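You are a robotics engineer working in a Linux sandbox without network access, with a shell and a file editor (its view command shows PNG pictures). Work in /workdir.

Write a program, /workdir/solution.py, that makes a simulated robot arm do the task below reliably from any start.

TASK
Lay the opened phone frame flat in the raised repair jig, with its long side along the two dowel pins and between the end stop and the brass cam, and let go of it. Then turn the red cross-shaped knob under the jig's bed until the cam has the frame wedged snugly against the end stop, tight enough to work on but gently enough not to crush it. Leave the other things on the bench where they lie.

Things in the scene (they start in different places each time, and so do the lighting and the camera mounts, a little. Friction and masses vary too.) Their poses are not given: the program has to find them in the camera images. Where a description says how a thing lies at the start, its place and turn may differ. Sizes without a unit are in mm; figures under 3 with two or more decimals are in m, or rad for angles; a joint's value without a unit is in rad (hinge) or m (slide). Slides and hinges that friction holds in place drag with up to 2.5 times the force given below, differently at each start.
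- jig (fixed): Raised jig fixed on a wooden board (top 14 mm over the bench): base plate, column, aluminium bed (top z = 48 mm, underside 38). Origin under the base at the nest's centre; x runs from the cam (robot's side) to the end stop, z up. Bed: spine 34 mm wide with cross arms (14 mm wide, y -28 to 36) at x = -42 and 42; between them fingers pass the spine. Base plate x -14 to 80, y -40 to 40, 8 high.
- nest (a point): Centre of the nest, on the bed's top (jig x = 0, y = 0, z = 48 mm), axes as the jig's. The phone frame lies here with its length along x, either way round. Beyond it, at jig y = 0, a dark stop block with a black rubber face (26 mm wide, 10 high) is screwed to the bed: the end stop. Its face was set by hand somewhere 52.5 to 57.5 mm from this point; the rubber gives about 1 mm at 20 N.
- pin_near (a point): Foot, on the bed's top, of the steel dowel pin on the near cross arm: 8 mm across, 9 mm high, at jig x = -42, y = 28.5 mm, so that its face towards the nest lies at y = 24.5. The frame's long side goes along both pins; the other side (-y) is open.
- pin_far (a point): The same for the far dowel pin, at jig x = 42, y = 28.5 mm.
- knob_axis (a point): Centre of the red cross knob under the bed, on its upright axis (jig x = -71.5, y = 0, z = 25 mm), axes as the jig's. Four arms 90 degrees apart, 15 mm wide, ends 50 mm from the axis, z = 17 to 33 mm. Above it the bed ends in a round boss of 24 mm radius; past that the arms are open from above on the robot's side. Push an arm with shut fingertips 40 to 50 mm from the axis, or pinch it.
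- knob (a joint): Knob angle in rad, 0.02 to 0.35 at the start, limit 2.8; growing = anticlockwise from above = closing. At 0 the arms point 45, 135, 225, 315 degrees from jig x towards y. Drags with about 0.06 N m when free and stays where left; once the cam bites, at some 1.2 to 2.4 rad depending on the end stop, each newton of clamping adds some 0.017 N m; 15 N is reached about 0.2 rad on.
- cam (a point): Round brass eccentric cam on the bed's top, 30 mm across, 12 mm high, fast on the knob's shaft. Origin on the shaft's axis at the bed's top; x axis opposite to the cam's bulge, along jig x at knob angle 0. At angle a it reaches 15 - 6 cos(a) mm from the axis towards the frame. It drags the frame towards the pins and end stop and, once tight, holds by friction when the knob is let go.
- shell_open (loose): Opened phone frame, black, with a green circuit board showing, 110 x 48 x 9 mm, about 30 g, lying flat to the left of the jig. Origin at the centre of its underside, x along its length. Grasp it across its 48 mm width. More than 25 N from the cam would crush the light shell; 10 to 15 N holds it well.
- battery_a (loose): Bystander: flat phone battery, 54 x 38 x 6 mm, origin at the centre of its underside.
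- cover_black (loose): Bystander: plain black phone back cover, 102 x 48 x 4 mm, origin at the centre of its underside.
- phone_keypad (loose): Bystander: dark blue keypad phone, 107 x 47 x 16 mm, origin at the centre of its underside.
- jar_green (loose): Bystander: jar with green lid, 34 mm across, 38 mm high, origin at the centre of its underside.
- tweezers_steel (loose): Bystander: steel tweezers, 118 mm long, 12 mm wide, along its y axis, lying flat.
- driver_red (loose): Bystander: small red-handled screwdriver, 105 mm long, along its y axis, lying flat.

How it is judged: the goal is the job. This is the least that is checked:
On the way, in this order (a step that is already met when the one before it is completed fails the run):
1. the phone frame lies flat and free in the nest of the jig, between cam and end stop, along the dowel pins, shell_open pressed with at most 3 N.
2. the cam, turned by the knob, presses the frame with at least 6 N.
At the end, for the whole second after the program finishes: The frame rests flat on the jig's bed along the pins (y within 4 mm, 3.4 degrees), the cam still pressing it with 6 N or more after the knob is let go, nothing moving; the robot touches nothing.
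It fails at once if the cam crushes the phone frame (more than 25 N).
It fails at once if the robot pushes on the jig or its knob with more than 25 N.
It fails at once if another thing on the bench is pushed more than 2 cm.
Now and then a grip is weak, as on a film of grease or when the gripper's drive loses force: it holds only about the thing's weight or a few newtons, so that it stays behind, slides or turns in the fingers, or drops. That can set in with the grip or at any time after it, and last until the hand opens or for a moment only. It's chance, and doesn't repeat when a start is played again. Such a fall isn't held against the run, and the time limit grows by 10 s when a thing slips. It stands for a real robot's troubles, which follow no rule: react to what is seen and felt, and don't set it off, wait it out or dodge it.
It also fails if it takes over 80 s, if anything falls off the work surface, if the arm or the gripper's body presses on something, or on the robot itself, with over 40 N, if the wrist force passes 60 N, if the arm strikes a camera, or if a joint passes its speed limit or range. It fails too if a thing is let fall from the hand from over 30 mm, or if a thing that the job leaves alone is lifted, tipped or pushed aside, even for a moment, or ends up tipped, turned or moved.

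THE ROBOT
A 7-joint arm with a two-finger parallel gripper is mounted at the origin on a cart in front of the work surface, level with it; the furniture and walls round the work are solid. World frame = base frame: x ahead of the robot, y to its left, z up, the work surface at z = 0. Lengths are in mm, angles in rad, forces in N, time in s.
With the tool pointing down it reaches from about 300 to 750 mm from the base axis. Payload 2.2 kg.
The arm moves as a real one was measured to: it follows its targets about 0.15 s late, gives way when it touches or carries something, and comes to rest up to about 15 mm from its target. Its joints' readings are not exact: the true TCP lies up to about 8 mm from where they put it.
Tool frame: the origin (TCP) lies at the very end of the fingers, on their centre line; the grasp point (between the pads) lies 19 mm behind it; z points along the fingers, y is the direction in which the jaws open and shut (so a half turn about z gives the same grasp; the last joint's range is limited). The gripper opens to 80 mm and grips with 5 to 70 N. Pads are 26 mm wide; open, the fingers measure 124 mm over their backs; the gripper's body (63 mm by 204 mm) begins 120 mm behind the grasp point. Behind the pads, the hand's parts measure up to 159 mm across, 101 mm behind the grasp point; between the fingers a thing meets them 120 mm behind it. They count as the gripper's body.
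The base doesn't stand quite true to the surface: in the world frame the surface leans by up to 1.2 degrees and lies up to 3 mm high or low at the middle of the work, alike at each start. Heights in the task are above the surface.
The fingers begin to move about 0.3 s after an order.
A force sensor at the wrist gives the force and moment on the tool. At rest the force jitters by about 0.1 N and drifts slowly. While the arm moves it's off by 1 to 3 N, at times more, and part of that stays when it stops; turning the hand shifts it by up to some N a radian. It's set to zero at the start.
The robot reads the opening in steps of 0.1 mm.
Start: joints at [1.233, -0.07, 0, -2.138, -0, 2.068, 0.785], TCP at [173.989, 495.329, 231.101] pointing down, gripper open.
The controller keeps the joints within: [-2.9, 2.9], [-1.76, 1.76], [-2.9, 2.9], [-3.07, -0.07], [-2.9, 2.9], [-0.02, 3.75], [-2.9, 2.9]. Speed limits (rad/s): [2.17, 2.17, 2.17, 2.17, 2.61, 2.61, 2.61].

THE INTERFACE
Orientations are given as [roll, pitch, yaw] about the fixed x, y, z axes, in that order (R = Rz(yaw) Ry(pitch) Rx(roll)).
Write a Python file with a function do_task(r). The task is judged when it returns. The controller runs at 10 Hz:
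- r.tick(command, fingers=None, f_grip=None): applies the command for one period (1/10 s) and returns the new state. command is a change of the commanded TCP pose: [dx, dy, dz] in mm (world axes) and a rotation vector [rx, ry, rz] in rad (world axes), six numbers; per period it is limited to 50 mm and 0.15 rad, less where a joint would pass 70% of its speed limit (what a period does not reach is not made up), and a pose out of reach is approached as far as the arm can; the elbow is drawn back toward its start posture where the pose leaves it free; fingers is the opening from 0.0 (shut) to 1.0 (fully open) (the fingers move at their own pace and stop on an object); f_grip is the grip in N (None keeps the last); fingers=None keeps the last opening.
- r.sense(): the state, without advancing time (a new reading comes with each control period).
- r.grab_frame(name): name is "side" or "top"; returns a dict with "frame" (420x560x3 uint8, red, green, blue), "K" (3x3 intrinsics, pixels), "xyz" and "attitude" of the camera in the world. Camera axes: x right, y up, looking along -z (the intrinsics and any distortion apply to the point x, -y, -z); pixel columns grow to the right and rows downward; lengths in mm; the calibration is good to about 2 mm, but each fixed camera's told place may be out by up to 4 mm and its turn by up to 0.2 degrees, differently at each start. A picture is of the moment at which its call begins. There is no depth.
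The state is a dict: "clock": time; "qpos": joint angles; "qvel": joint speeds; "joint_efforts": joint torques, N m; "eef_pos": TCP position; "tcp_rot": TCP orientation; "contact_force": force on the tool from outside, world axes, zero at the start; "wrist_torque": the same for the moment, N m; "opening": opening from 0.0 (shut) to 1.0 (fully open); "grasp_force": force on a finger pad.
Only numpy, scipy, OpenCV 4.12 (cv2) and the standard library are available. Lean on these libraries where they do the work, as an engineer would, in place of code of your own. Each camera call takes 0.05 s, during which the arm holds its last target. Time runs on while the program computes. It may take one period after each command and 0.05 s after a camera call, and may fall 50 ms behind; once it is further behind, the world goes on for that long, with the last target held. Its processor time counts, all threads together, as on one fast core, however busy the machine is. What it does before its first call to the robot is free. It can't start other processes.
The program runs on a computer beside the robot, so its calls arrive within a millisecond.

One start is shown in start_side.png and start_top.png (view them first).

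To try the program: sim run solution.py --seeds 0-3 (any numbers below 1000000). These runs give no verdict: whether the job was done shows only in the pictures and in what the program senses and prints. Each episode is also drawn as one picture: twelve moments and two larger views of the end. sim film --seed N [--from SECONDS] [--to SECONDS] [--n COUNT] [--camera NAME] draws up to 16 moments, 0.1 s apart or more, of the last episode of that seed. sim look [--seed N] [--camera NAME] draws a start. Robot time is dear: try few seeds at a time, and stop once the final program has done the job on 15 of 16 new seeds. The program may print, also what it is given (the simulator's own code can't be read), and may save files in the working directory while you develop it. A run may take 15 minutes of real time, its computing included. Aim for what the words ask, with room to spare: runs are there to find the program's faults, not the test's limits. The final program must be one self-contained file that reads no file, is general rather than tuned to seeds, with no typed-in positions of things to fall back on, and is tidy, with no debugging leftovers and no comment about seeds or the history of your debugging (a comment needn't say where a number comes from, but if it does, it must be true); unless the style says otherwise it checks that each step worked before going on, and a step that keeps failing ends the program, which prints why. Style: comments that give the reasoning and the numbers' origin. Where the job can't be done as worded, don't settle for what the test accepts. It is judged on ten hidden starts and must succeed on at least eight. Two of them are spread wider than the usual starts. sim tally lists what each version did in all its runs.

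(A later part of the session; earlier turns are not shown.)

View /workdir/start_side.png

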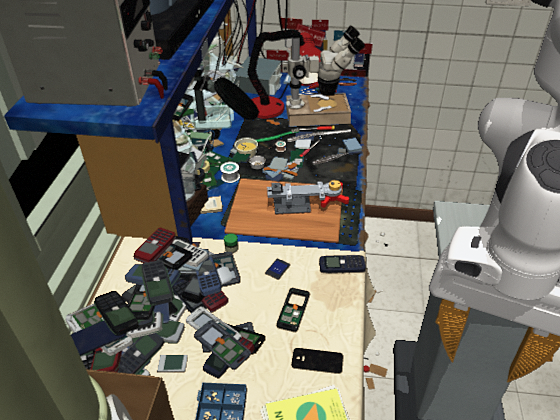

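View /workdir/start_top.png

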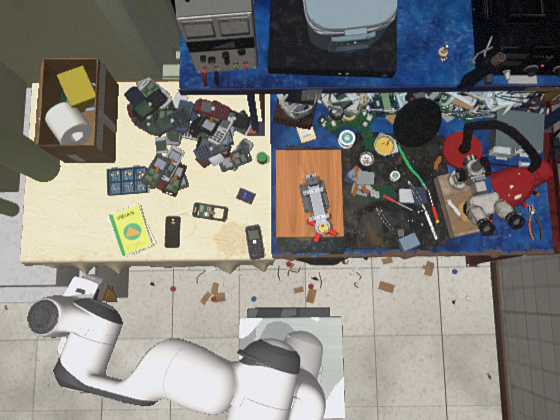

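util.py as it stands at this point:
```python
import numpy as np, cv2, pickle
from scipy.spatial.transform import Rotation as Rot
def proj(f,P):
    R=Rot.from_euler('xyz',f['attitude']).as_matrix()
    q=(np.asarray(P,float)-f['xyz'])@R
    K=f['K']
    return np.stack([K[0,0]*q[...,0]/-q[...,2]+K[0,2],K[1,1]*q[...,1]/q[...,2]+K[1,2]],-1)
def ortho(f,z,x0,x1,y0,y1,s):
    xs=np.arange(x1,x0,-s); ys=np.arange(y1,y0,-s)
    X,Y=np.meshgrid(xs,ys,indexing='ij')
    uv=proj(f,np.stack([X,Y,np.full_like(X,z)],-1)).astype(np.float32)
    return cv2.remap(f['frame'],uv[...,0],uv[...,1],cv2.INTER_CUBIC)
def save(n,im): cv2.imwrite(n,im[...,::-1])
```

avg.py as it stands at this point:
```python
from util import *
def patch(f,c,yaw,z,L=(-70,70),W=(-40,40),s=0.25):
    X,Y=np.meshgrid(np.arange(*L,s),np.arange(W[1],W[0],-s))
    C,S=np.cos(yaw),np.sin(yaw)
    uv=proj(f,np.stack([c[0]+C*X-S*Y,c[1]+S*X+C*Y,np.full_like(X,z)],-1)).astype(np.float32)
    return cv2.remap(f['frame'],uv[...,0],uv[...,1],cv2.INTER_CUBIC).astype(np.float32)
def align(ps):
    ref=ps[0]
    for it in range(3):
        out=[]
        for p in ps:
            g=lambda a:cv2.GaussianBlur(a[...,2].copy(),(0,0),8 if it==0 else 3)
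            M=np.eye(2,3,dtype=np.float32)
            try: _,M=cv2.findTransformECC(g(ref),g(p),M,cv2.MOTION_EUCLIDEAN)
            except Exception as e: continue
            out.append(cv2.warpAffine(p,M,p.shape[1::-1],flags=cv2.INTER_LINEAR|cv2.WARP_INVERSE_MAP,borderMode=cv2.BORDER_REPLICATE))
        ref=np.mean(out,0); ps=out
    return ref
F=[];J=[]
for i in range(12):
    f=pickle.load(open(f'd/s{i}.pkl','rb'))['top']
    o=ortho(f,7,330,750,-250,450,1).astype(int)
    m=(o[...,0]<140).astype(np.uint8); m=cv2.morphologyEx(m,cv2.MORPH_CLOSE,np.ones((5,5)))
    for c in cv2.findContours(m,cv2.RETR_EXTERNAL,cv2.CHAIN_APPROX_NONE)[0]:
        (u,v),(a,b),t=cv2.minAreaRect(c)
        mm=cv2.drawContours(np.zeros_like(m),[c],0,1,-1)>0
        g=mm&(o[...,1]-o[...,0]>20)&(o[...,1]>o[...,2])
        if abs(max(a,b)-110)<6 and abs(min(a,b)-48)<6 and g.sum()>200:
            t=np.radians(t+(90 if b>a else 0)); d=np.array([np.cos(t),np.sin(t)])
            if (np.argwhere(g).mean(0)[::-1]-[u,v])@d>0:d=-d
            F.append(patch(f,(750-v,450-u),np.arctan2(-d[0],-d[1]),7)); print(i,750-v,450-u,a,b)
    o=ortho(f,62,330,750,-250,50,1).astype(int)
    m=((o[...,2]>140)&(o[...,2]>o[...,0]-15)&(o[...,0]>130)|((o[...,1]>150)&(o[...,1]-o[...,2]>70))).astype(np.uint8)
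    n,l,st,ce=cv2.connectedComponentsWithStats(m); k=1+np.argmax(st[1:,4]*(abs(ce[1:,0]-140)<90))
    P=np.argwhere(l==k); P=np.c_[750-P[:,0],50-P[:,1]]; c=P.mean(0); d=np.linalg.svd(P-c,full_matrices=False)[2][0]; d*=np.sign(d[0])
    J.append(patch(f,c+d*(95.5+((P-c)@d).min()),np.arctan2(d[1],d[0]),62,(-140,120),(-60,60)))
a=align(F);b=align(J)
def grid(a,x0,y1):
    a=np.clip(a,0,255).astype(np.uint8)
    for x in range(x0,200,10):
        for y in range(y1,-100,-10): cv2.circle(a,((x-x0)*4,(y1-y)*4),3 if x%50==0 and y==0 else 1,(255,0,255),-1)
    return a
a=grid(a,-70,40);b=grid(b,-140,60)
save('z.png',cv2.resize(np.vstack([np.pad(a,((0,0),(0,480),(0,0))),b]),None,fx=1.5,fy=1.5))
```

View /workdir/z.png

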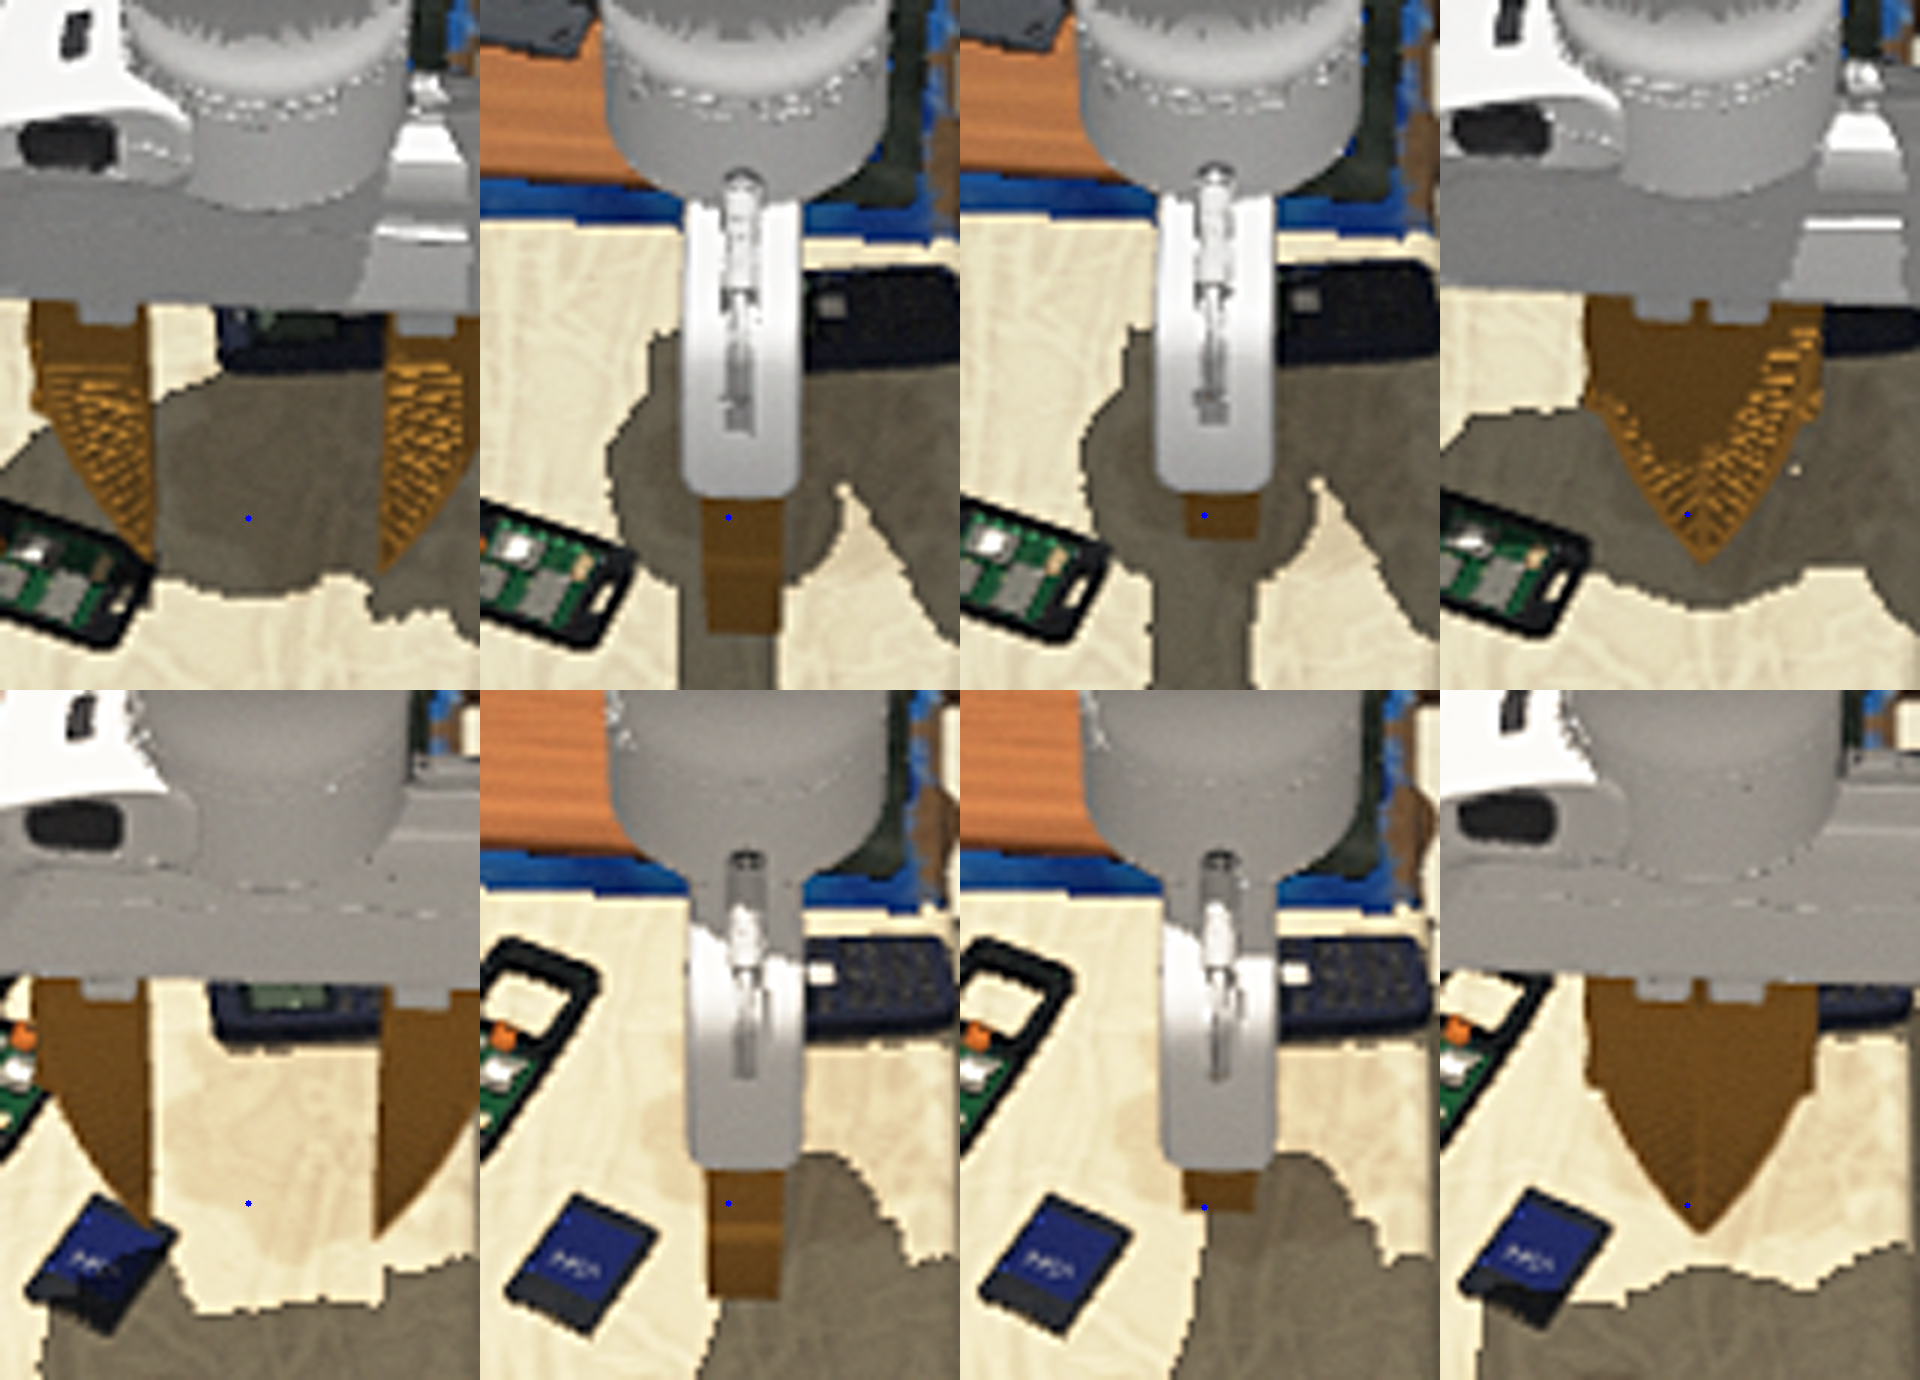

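```bash
cd /workdir; cat > vis.py <<'E'
import cv2
import numpy as np
from scipy.spatial.transform import Rotation

cv2.setNumThreads(1)

# ---------------------------------------------------------------- geometry
# Sizes in mm, from the task description unless said otherwise.
BOARD_TOP = 14.0
BED_TOP = 48.0                      # over the jig's origin
KNOB_AXIS = np.array([-71.5, 0.0, 0.0])
FRAME_HALF_LENGTH, FRAME_HALF_WIDTH = 55.0, 24.0
PIN_FACE = 24.5
STOP_RANGE = (52.5, 57.5)
FULL_OPENING = 80.0

# Rough colours read off the pictures. They only start a fit off: each fit estimates them anew.
COLOURS = {
    "wood": (190, 125, 80), "bench": (228, 222, 190), "plate": (90, 90, 95), "column": (60, 60, 64),
    "red": (225, 45, 40), "red side": (150, 25, 22), "bed": (185, 190, 200), "bed side": (95, 100, 108),
    "brass": (235, 205, 100), "brass side": (130, 105, 45), "shaft": (70, 70, 85), "pin": (190, 190, 190),
    "stop": (90, 90, 95), "stop side": (45, 45, 48), "rubber": (30, 30, 30), "shell": (32, 33, 36),
    "board": (40, 100, 62), "shield": (165, 158, 148), "chip": (215, 210, 205), "flex": (200, 110, 40),
    "slot": (150, 145, 125), "finger": (105, 68, 22), "hidden": (150, 150, 150),
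}
LABEL = {name: i + 1 for i, name in enumerate(COLOURS)}        # label 0 lets the backdrop through
PALETTE = np.array([(0, 0, 0), *COLOURS.values()], np.float32)


def turn(yaw, pitch=0.0, roll=0.0):
    return Rotation.from_euler("xyz", [roll, pitch, yaw]).as_matrix()


def wrap(angle, period=2 * np.pi):
    return (angle + period / 2) % period - period / 2


def rect(x0, x1, y0, y1):
    return np.array([[x0, y0], [x1, y0], [x1, y1], [x0, y1]], float)


def disc(x, y, radius):
    a = np.linspace(0, 2 * np.pi, 20, endpoint=False)
    return np.c_[x + radius * np.cos(a), y + radius * np.sin(a)]


def face(outline, z, colour):
    """A model is a list of convex parts (colour, corner points), painted in order."""
    return [(colour, np.c_[outline, np.full(len(outline), float(z))])]


def prism(outline, z0, z1, top, side):
    low, high = face(outline, z0, side), face(outline, z1, top)
    return [(side, np.vstack([low[0][1], high[0][1]]))] + high


def placed(parts, origin, rotation):
    return [(colour, points @ rotation.T + origin) for colour, points in parts]


def layered(outlines, z0, z1, top, side):
    """Overlapping prisms of one height: all their sides go under all their tops."""
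    prisms = [prism(outline, z0, z1, top, side) for outline in outlines]
    return [p[0] for p in prisms] + [p[1] for p in prisms]


# What the description leaves out (column, stop block, the frame's insides) was read off the pictures.
JIG_BASE = (prism(rect(-14, 80, -40, 40), 0, 8, "plate", "column")
            + prism(rect(-10, 60, -14, 14), 8, 38, "column", "column"))
JIG_BED = (layered([rect(-71.5, 96, -17, 17), rect(-49, -35, -28, 36), rect(35, 49, -28, 36),
                    disc(-71.5, 0, 24)], 38, BED_TOP, "bed", "bed side")
           + prism(disc(-42, 28.5, 4), BED_TOP, 57, "pin", "pin")
           + prism(disc(42, 28.5, 4), BED_TOP, 57, "pin", "pin"))
KNOB_ARM = np.vstack([disc(42.5, 0, 7.5), disc(-42.5, 0, 7.5)])
KNOB = layered([KNOB_ARM @ turn(a)[:2, :2].T for a in (np.pi / 4, -np.pi / 4)], 17, 33, "red", "red side")
CAM = prism(disc(-6, 0, 15), BED_TOP, 60, "brass", "brass side") + face(disc(0, 0, 4.5), 60.5, "shaft")
STOP = (prism(rect(0, 5, -13, 13), BED_TOP, 58, "rubber", "rubber")
        + prism(rect(5, 31, -16, 16), BED_TOP, 59, "stop", "stop side"))
FRAME_END = np.vstack([disc(48, 17, 7), disc(48, -17, 7)])
FRAME = (layered([rect(-48, 48, 17, 24), rect(-48, 48, -24, -17), rect(-48, 10, -24, 24),
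                  np.vstack([np.maximum(FRAME_END, [43, -24]), rect(43, 48, -24, 24)]), -FRAME_END],
                 0, 7.5, "shell", "shell")
         + face(rect(-40, 4, -20, 20), 6, "board") + face(rect(-51, -46, -10, 10), 4, "slot")
         + face(rect(-35, -22, -4, 18), 7.5, "shield") + face(rect(-13, 3, 3, 17), 7.5, "shield")
         + face(rect(-19, -2, -15, -2), 7.5, "chip") + face(rect(-39, -34, -16, -4), 7, "chip")
         + face(rect(1, 15, -7, 2), 8, "flex"))
# Thickness of a wedge-shaped finger against height over its tip, read off the pictures.
FINGER_PROFILE = [(0, 0), (1.5, 0), (19, 33), (36, 78), (0, 78)]


def jig_model(x, y, yaw, knob, stop):
    parts = (JIG_BASE + placed(KNOB, KNOB_AXIS, turn(knob)) + JIG_BED
             + placed(STOP, [stop, 0, 0], np.eye(3)) + placed(CAM, KNOB_AXIS, turn(knob)))
    return placed(parts, [x, y, BOARD_TOP], turn(yaw))


def frame_model(x, y, yaw, z=0.0, pitch=0.0, roll=0.0):
    return placed(FRAME, [x, y, z], turn(yaw, pitch, roll))


def hand_model(tcp, upright, gap, eye, held=()):
    """The fingers round whatever they hold, as seen from `eye`; the gripper's body only hides things."""
    fingers = [[("finger", np.array([(x, side * (gap / 2 + thick), z)
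                                     for thick, z in FINGER_PROFILE for x in (-13, 13)]))]
               for side in (-1, 1)]
    far, near = fingers if (eye - tcp) @ upright[:, 1] > 0 else fingers[::-1]
    body = (prism(rect(-18, 18, -85, 85), 72, 140, "hidden", "hidden")
            + prism(rect(-36, 36, -106, 106), 134, 230, "hidden", "hidden"))
    return placed(far + list(held) + near + body, tcp, upright)


# ---------------------------------------------------------------- vision
FINE = 4                            # models are painted at four times the pictures' resolution


def paint(parts, project, shape):
    """Label image of a model, FINE times as large as `shape`; `project` maps points to pixels."""
    labels = np.zeros((shape[0] * FINE, shape[1] * FINE), np.uint8)
    pixels = project(np.vstack([points for _, points in parts]))
    pixels = np.rint(((pixels + 0.5) * FINE - 0.5) * 16).astype(np.int32)      # 4 fractional bits
    first = 0
    for colour, points in parts:
        hull = cv2.convexHull(pixels[first:first + len(points)])
        cv2.fillConvexPoly(labels, hull, LABEL[colour], cv2.LINE_8, 4)
        first += len(points)
    return labels


def shrink(image):
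    return cv2.resize(image, None, fx=1 / FINE, fy=1 / FINE, interpolation=cv2.INTER_AREA)


def blur(image, sigma):
    return cv2.GaussianBlur(image, (0, 0), sigma)


def grow(mask, pixels):
    return cv2.dilate(mask.astype(np.uint8), np.ones((2 * pixels + 1,) * 2, np.uint8)) > 0


def colour_in(labels, palette, backdrop):
    """The picture that a label image would give in front of a backdrop."""
    table = np.zeros((256, 1, 4), np.uint8)
    table[1:len(palette), 0, :3] = np.clip(palette[1:], 0, 255)
    table[0, 0, 3] = 255
    layer = shrink(cv2.LUT(cv2.merge([labels] * 4), table)).astype(np.float32)
    return layer[..., :3] + layer[..., 3:] / 255 * backdrop


class View:
    """One picture with its camera."""

    PLAN_STEP = 3.0                 # mm per pixel of a plan, about the top camera's own
    PLAN_X, PLAN_Y = (290, 770), (-450, 560)        # the bench as far as the arm reaches

    def __init__(self, shot):
        self.image = shot["frame"].astype(np.float32)
        self.K = np.asarray(shot["K"])
        self.eye = np.asarray(shot["xyz"], float)
        self.axes = Rotation.from_euler("xyz", shot["attitude"]).as_matrix()

    def project(self, points):
        q = (points - self.eye) @ self.axes
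        return q[..., :2] / q[..., 2:] * [-self.K[0, 0], self.K[1, 1]] + self.K[:2, 2]

    def search(self, parts, ground, z, yaws, image=None):
        """Coarse (x, y, yaw) of a model and its correlation, from a plan of the picture at height z."""
        step = self.PLAN_STEP
        x, y = np.meshgrid(np.arange(*self.PLAN_X, step), np.arange(*self.PLAN_Y, step))
        pixels = self.project(np.dstack([x, y, np.full_like(x, z)])).astype(np.float32)
        plan = cv2.remap(self.image if image is None else image, pixels, None, cv2.INTER_LINEAR)
        plan = cv2.copyMakeBorder(blur(plan, 0.8), 0, 0, 20, 20, cv2.BORDER_REPLICATE)
        best = (-1.0, None)
        for yaw in yaws:
            turned = placed(parts, 0.0, turn(yaw))
            corners = np.vstack([points[:, :2] for _, points in turned])
            low = corners.min(0) - 3 * step
            size = ((corners.max(0) - low) / step).astype(int) + 4
            labels = paint(turned, lambda p: (p[:, :2] - low) / step, size[::-1])
            template = blur(colour_in(labels, PALETTE, np.float32(COLOURS[ground])), 0.8)
            _, score, _, at = cv2.minMaxLoc(cv2.matchTemplate(plan, template, cv2.TM_CCOEFF_NORMED))
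            if score > best[0]:
                xy = np.array([x[0, 0], y[0, 0]]) + (np.array(at) - [20, 0]) * step - low
                best = (score, np.r_[xy, yaw])
        return best[1], best[0]


class Comparison:
    """A model against the patch of one picture round it."""

    def __init__(self, view, parts, backdrop):
        pixels = view.project(np.vstack([points for colour, points in parts if colour != "hidden"]))
        self.low = np.maximum(pixels.min(0).astype(int) - 10, 0)
        high = pixels.max(0).astype(int) + 11
        patch = np.s_[self.low[1]:high[1], self.low[0]:high[0]]
        self.view, self.seen = view, view.image[patch]
        self.known_backdrop = None if backdrop is None else backdrop.image[patch]
        self.palette = PALETTE.copy()
        self.light = np.ones_like(self.seen[..., :1])

    def labels(self, parts):
        return paint(parts, lambda p: self.view.project(p) - self.low, self.seen.shape[:2])

    def adapt(self, parts):
        """Estimate backdrop, colours and local light (the arm casts shadows) for the pose reached."""
        labels = self.labels(parts)
        used = np.flatnonzero(np.bincount(labels.ravel())[1:]) + 1
        cover = np.dstack([shrink((labels == i).astype(np.float32)) for i in used])
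        filled = cover.sum(2)
        hidden = grow(cover[..., used == LABEL["hidden"]].sum(2) > 0, 1)
        self.mask = grow((filled > 0.3) & ~hidden, 2) & ~hidden
        self.backdrop = self.known_backdrop
        if self.backdrop is None:           # continue the surroundings in under the model
            clear = (~grow(filled > 0.3, 1)).astype(np.float32)[..., None]
            weight = np.repeat(clear, 3, 2)
            self.backdrop = ((blur(self.seen * clear, 1.5) + 0.01 * blur(self.seen * clear, 6))
                             / (blur(weight, 1.5) + 0.01 * blur(weight, 6) + 1e-9))
        drawn = colour_in(labels, self.palette, self.backdrop)
        valid = (~hidden).astype(np.float32)
        self.light = ((blur((self.seen * drawn).sum(2) * valid, 4) + 1)
                      / (blur((drawn * drawn).sum(2) * valid, 4) + 1))[..., None]
        # Linear least squares for the colours, drawn to the rough ones as by four pixels each.
        a = (cover * self.light)[self.mask]
        b = (self.seen - self.light * (1 - filled)[..., None] * self.backdrop)[self.mask]
        self.palette[used] = np.linalg.solve(a.T @ a + 4 * np.eye(len(used)), a.T @ b + 4 * PALETTE[used])

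    def drawn(self, parts):
        return self.light * colour_in(self.labels(parts), self.palette, self.backdrop)

    def misfit(self, parts, sigma):
        return blur(self.drawn(parts) - self.seen, sigma)[self.mask].ravel()

    def likeness(self, parts):
        """Correlation of the fine detail of model and picture: 1 is perfect."""
        a, b = [(blur(i, 0.7) - blur(i, 3))[self.mask].ravel() for i in (self.drawn(parts), self.seen)]
        return float(a @ b / np.sqrt((a @ a) * (b @ b) + 1e-9))


def fit(sights, start, steps):
    """Refine a model's parameters to a fraction of a pixel; returns them and the worst likeness.

    `sights` lists (view, model function, picture without the model or None). `steps` holds, for each
    parameter, a change that moves the model by about 1 mm, or 0 to keep it fixed. The rounds go from
    blurred to sharp and re-estimate the colours in between, which is why they are spelled out here.
    """
    values, steps = np.array(start, float), np.array(steps, float)
    nudges = np.diag(steps)[steps > 0]
    pairs = [(Comparison(view, model(*values), backdrop), model) for view, model, backdrop in sights]
    for sigma in (2.0, 2.0, 1.4, 1.0, 0.7, 0.7, 0.7):
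        def misfit(at):
            return np.concatenate([c.misfit(model(*at), sigma) for c, model in pairs])

        for comparison, model in pairs:
            comparison.adapt(model(*values))
        error = misfit(values)
        slopes = np.stack([(misfit(values + n) - misfit(values - n)) / 2 for n in nudges], 1)
        weight = 1 / np.sqrt(1 + (error / 20) ** 2)         # glints and shadow edges count for less
        move = np.linalg.lstsq(slopes * weight[:, None], -error * weight, rcond=1e-3)[0]
        values += np.clip(move, -5, 5) @ nudges
    fit.pairs = pairs
    return values, min(c.likeness(model(*values)) for c, model in pairs)
E
cat > tv.py <<'E'
from vis import *
import pickle,time
from util import save
np.set_printoptions(precision=2,suppress=True,linewidth=200)
def show(v):
    c,m=fit.pairs[0]
    im=np.hstack([c.seen,c.drawn(m(*v))]); im=cv2.resize(np.clip(im,0,255).astype(np.uint8),None,fx=3,fy=3,interpolation=cv2.INTER_NEAREST)
    o=np.zeros((270,660,3),np.uint8); o[:im.shape[0],:im.shape[1]]=im[:270,:660]; return o
rows=[]
for i in range(12):
    d=pickle.load(open(f'd/s{i}.pkl','rb')); top,side=View(d['top']),View(d['side'])
    t=time.process_time()
    j,sj=top.search(jig_model(0,0,0,0.2,55),'wood',58,np.radians(np.arange(-48,49,8)))
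    f,sf=top.search(FRAME,'bench',6,np.radians(np.arange(0,360,10)))
    t1=time.process_time()
    jt,q1=fit([(top,jig_model,None)],[*j,0.2,55],[1,1,.012,.025,1]); a=show(jt)
    js,q2=fit([(side,jig_model,None)],jt,[1,1,.012,.025,1]); b=show(js)
    ft,q3=fit([(top,frame_model,None)],f,[1,1,.02]); c=show(ft)
    fs,q4=fit([(side,frame_model,None)],ft,[1,1,.02]); e=show(fs)
    D=np.array([1,1,57.3,57.3,1])
    print(i,'%.2f %.2f t %.2f %.2f'%(sj,sf,t1-t,time.process_time()-t1),jt*D,(js-jt)*D,ft*D[:3],(fs-ft)*D[:3],np.array([q1,q2,q3,q4]))
    if i%2: rows.append(np.hstack([a[:,:400],b,c[:,:380],e[:,:450]]))
save('z.png',np.vstack(rows))
E
OPENBLAS_NUM_THREADS=1 python3 tv.py
```

View /workdir/z.png

```text
0 0.84 0.96 t 0.97 0.87 [507.73 -63.8  -11.05  14.64  56.77] [-5.17  6.29 -0.17 -0.92 -0.79] [513.52 238.62 342.02] [-6.24  3.98 -0.49] [0.87 0.84 0.98 0.94]
1 0.66 0.96 t 1.17 1.16 [ 552.35 -111.3    10.19    8.17   55.04] [ 2.22 -9.03 -0.63  1.03 -0.89] [510.97 154.69 248.16] [ 2.41 -8.9  -0.12] [0.9  0.83 0.98 0.97]
2 0.79 0.95 t 1.36 1.07 [559.28 -42.49  -9.38   3.83  56.35] [ 0.75  5.94 -0.82 -2.26 -0.7 ] [521.51 237.83  -0.12] [0.42 3.97 0.07] [0.89 0.81 0.95 0.94]
3 0.77 0.94 t 1.11 0.97 [585.82 -57.4    1.93   3.97  54.66] [ 0.47 -3.56 -0.64  0.83 -0.18] [550.05 157.75  96.26] [ 0.75 -1.92  0.17] [0.92 0.87 0.97 0.95]
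4 0.87 0.95 t 1.22 1.08 [ 546.4  -100.32   -9.69    4.17   56.49] [ 7.08  1.56 -0.17  1.5  -1.96] [459.12 254.3   67.24] [ 4.91 -1.54  0.29] [0.93 0.88 0.97 0.95]
5 0.87 0.93 t 1.06 1.14 [511.87 -72.22  -5.09   1.12  53.73] [ 1.88 -1.5  -0.06  0.99 -0.63] [511.3  277.27 106.01] [ 0.71 -2.9   0.27] [0.89 0.88 0.97 0.96]
6 0.85 0.96 t 1.55 1.14 [557.29 -76.78  -2.83   7.44  58.3 ] [-1.81  1.33 -0.9   0.63 -0.99] [472.62 190.01 169.71] [-0.96  1.98 -0.27] [0.92 0.86 0.98 0.95]
7 0.84 0.94 t 1.05 1.02 [501.21 -48.37  -6.11  15.99  54.76] [-2.85 -2.11 -0.48  1.01 -0.24] [530.52 243.25 273.1 ] [-2.69 -3.17 -0.02] [0.9  0.88 0.97 0.95]
8 0.78 0.94 t 1.39 1.27 [580.16 -20.19   6.28  17.89  54.77] [-4.04  6.37 -0.26  0.7  -0.05] [518.46 253.89 145.57] [-5.26  3.9   0.55] [0.92 0.86 0.98 0.95]
9 0.75 0.96 t 0.97 0.98 [485.87 -74.23   6.65   7.87  57.53] [ 0.08 -9.98 -0.52  0.88 -0.52] [411.12 277.37  98.72] [-0.23 -9.73  0.18] [0.94 0.87 0.97 0.96]
10 0.89 0.95 t 1.05 0.94 [517.46 -45.81  -8.04  15.03  55.43] [-0.31  2.62 -0.3   3.2   0.64] [498.16 232.78 192.3 ] [-1.15  0.34 -0.13] [0.88 0.85 0.98 0.95]
11 0.74 0.93 t 0.99 0.91 [533.98 -21.   -10.96   4.22  52.03] [13.15 -3.35 -0.06 -1.17 -1.  ] [465.19 326.73 156.76] [ 7.87 -1.04 -0.04] [0.88 0.75 0.96 0.8 ]
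```

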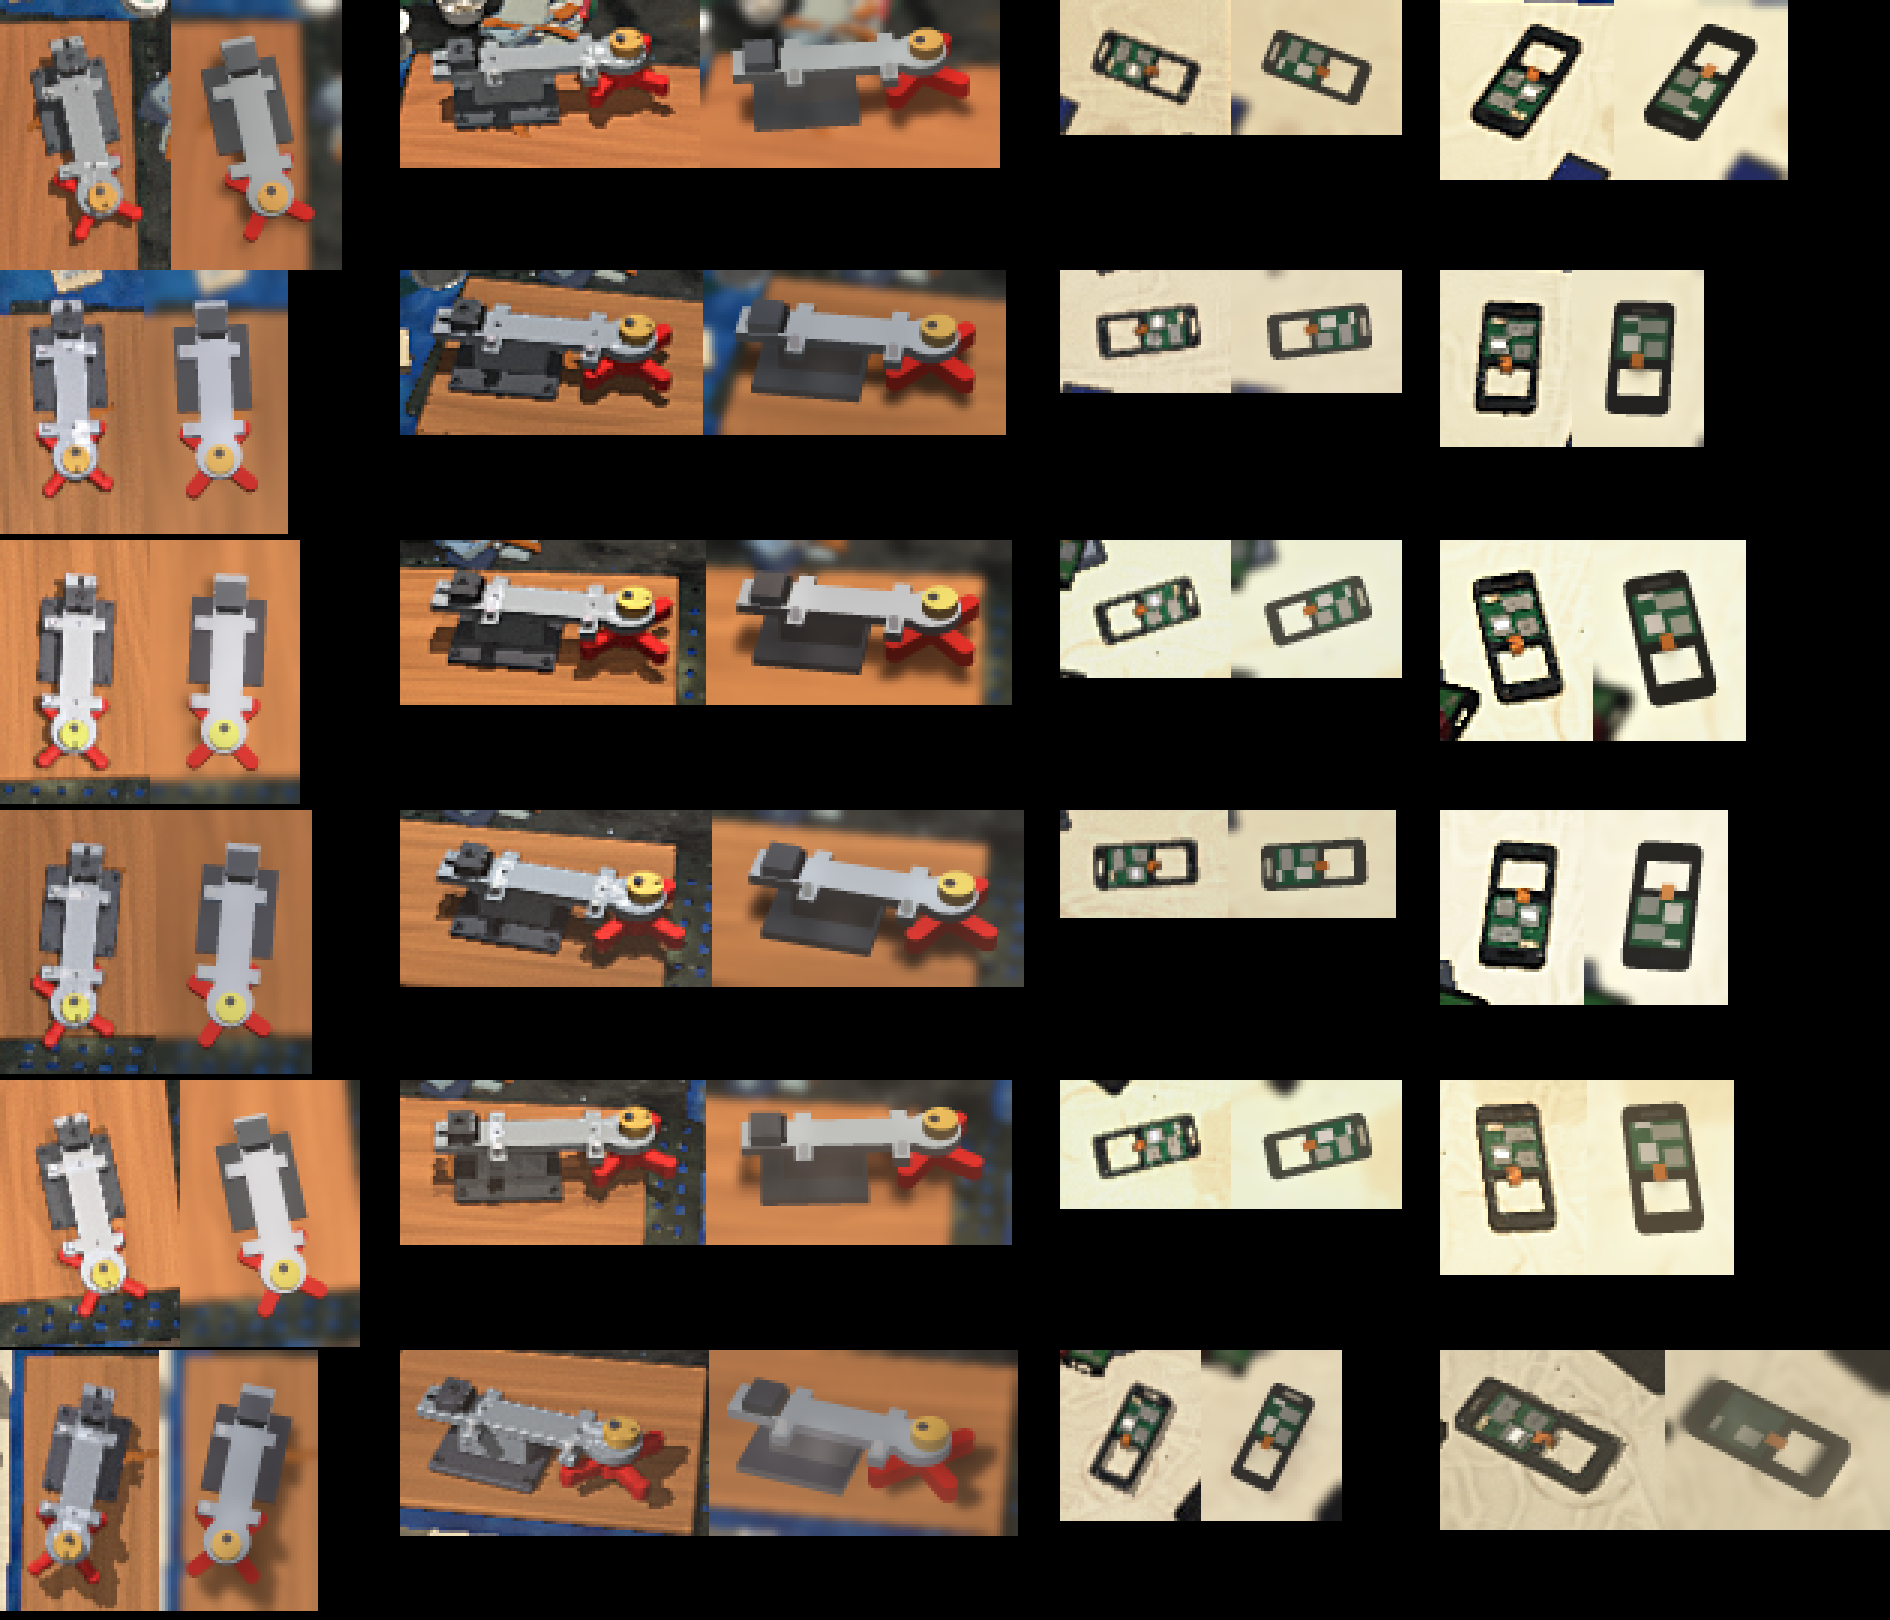

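```bash
cd /workdir; python3 - <<'E'
s=open('vis.py').read()
s=s.replace('''

class Comparison:''','''
    def shift(self, parts, reach=9):
        """The level move (x, y), good to a pixel, that lays a model on its image up to `reach` pixels off."""
        points = np.vstack([points for colour, points in parts if colour != "hidden"])
        pixels = self.project(points)
        low, high = pixels.min(0).astype(int) - 3, pixels.max(0).astype(int) + 4
        size = high - low
        labels = paint(parts, lambda p: self.project(p) - low, size[::-1])
        patch = cv2.getRectSubPix(self.image, (size + 2 * reach).tolist(), ((low + high - 1) / 2).tolist())
        hidden = grow(shrink(np.float32(labels == LABEL["hidden"])) > 0, 2)
        shown = (shrink(np.float32(labels > 0)) > 0.3) & ~hidden
        around = grow(shown, 2) & ~hidden
        ground = np.median(patch.reshape(-1, 3), 0)
        scores = cv2.matchTemplate(patch, colour_in(labels, PALETTE, ground), cv2.TM_CCOEFF_NORMED,
                                   mask=np.float32(around))
        off = np.array(cv2.minMaxLoc(np.nan_to_num(scores, posinf=0))[3]) - reach
        middle = points.mean(0)
        per_mm = self.project(middle + np.eye(3)[:2]) - self.project(middle)
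        return np.linalg.solve(per_mm.T, off)


class Comparison:''')
s=s.replace("(2.0, 2.0, 1.4, 1.0, 0.7, 0.7, 0.7)","(1.5, 1.2, 0.9, 0.7, 0.7)")
open('vis.py','w').write(s)
s=open('tv.py').read()
s=s.replace("None)],jt,","None)],jt+np.r_[side.shift(jig_model(*jt)),0,0,0],").replace("None)],ft,","None)],ft+np.r_[side.shift(frame_model(*ft)),0],")
open('tv.py','w').write(s)
E
OPENBLAS_NUM_THREADS=1 python3 tv.py
cat > th.py <<'E'
from vis import *
import pickle,time
from util import save
np.set_printoptions(precision=2,suppress=True,linewidth=200)
def show(v):
    c,m=fit.pairs[0]
    im=np.vstack([c.seen,c.drawn(m(*v))]); im=cv2.resize(np.clip(im,0,255).astype(np.uint8),None,fx=4,fy=4,interpolation=cv2.INTER_NEAREST)
    o=np.zeros((620,420,3),np.uint8); o[:im.shape[0],:im.shape[1]]=im[:620,:420]; return o
rows=[]
for k in (0,1):
    log,pics=pickle.load(open(f'd/e{k}.pkl','rb')); row=[]
    for t,s,a,b in pics[1:5]:
        v=View(a); up=Rotation.from_euler('xyz',s['tcp_rot']).as_matrix()@np.diag([1,-1,-1])
        m=lambda x,y:hand_model(s['eef_pos']+[x,y,0],up,80*s['opening'],v.eye)
        s0=v.shift(m(0,0)); p,q=fit([(v,m,None)],s0,[1,1]); print(k,t,s0,p,q); row.append(show(p))
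    rows.append(np.hstack(row))
save('z.png',np.vstack(rows))
E
python3 th.py
```

View /workdir/z.png

```text
0 0.84 0.96 t 1.09 0.69 [507.71 -63.79 -11.05  14.5   56.83] [-5.39  7.51 -0.13 -0.46 -0.26] [513.52 238.61 342.03] [-6.24  4.16 -0.67] [0.87 0.85 0.98 0.94]
1 0.66 0.96 t 1.02 0.68 [ 552.39 -111.33   10.22    8.21   55.06] [ 2.15 -9.05 -0.65  0.96 -0.92] [510.96 154.7  248.13] [ 2.44 -8.97 -0.17] [0.9  0.83 0.98 0.97]
2 0.79 0.95 t 0.99 0.79 [559.26 -42.47  -9.34   4.24  56.43] [ 0.54  7.59 -1.52 -0.74 -0.31] [521.58 237.85  -0.14] [0.33 3.88 0.19] [0.88 0.8  0.95 0.94]
3 0.77 0.94 t 1.15 0.72 [585.79 -57.41   1.91   3.84  54.57] [ 0.52 -3.57 -0.57  0.84 -0.08] [550.06 157.74  96.27] [ 0.71 -1.78  0.17] [0.92 0.87 0.97 0.95]
4 0.87 0.95 t 1.06 0.77 [ 546.41 -100.32   -9.67    4.14   56.36] [ 7.12  1.69 -0.09  1.49 -0.76] [459.13 254.3   67.27] [ 4.89 -1.56  0.3 ] [0.93 0.88 0.97 0.95]
5 0.87 0.93 t 1.06 0.79 [511.81 -72.28  -5.1    1.14  53.77] [ 1.98 -1.5  -0.07  0.95 -0.35] [511.34 277.29 106.02] [ 0.67 -2.94  0.25] [0.89 0.88 0.97 0.96]
6 0.85 0.96 t 1.06 0.75 [557.4  -76.82  -2.75   6.97  58.25] [-1.9   1.3  -1.    1.17 -1.2 ] [472.64 190.02 169.71] [-0.93  2.1  -0.06] [0.92 0.85 0.98 0.95]
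7 0.84 0.94 t 1.05 0.77 [501.23 -48.4   -6.15  16.03  54.78] [-2.89 -2.14 -0.44  0.88 -0.2 ] [530.55 243.25 273.04] [-2.72 -3.19  0.05] [0.9  0.88 0.97 0.95]
8 0.78 0.94 t 1.01 0.69 [580.14 -20.18   6.3   17.59  54.8 ] [-4.15  7.09 -0.17  0.7  -0.41] [518.42 253.84 145.5 ] [-5.18  4.04  0.71] [0.92 0.87 0.98 0.95]
9 0.75 0.96 t 1.00 0.74 [485.86 -74.22   6.61   8.04  57.48] [  0.12 -10.18  -0.32   0.33  -0.35] [411.11 277.37  98.75] [-0.23 -9.8   0.13] [0.93 0.87 0.97 0.96]
10 0.89 0.95 t 0.97 0.68 [517.46 -45.82  -8.05  15.03  55.27] [-0.26  2.7  -0.25  3.04  0.57] [498.14 232.79 192.29] [-1.1   0.32 -0.17] [0.88 0.85 0.98 0.95]
11 0.74 0.93 t 1.04 0.82 [534.01 -21.03 -10.93   4.79  52.29] [13.81 -3.46 -0.1  -1.58 -0.89] [465.18 326.72 156.79] [12.76 -2.89  0.14] [0.88 0.75 0.96 0.93]
0 a [-6.59  4.91] [-6.03  9.23] 0.6599797606468201
0 b [-6.75  7.63] [-7.52  8.38] 0.8683834671974182
0 c [ 20.23 -22.86] [ 20.23 -22.86] 0.0
0 d [-6.88 10.31] [-6.37  8.52] 0.3171940743923187
1 a [-4.27 -0.3 ] [-4.56  0.24] 0.9342204928398132
1 b [-6.4  -0.45] [-6.66  0.22] 0.8894143104553223
1 c [ 20.21 -23.36] [ 20.21 -23.36] 0.0
1 d [-4.26 -0.3 ] [-4.69 -0.4 ] 0.9527267813682556
```

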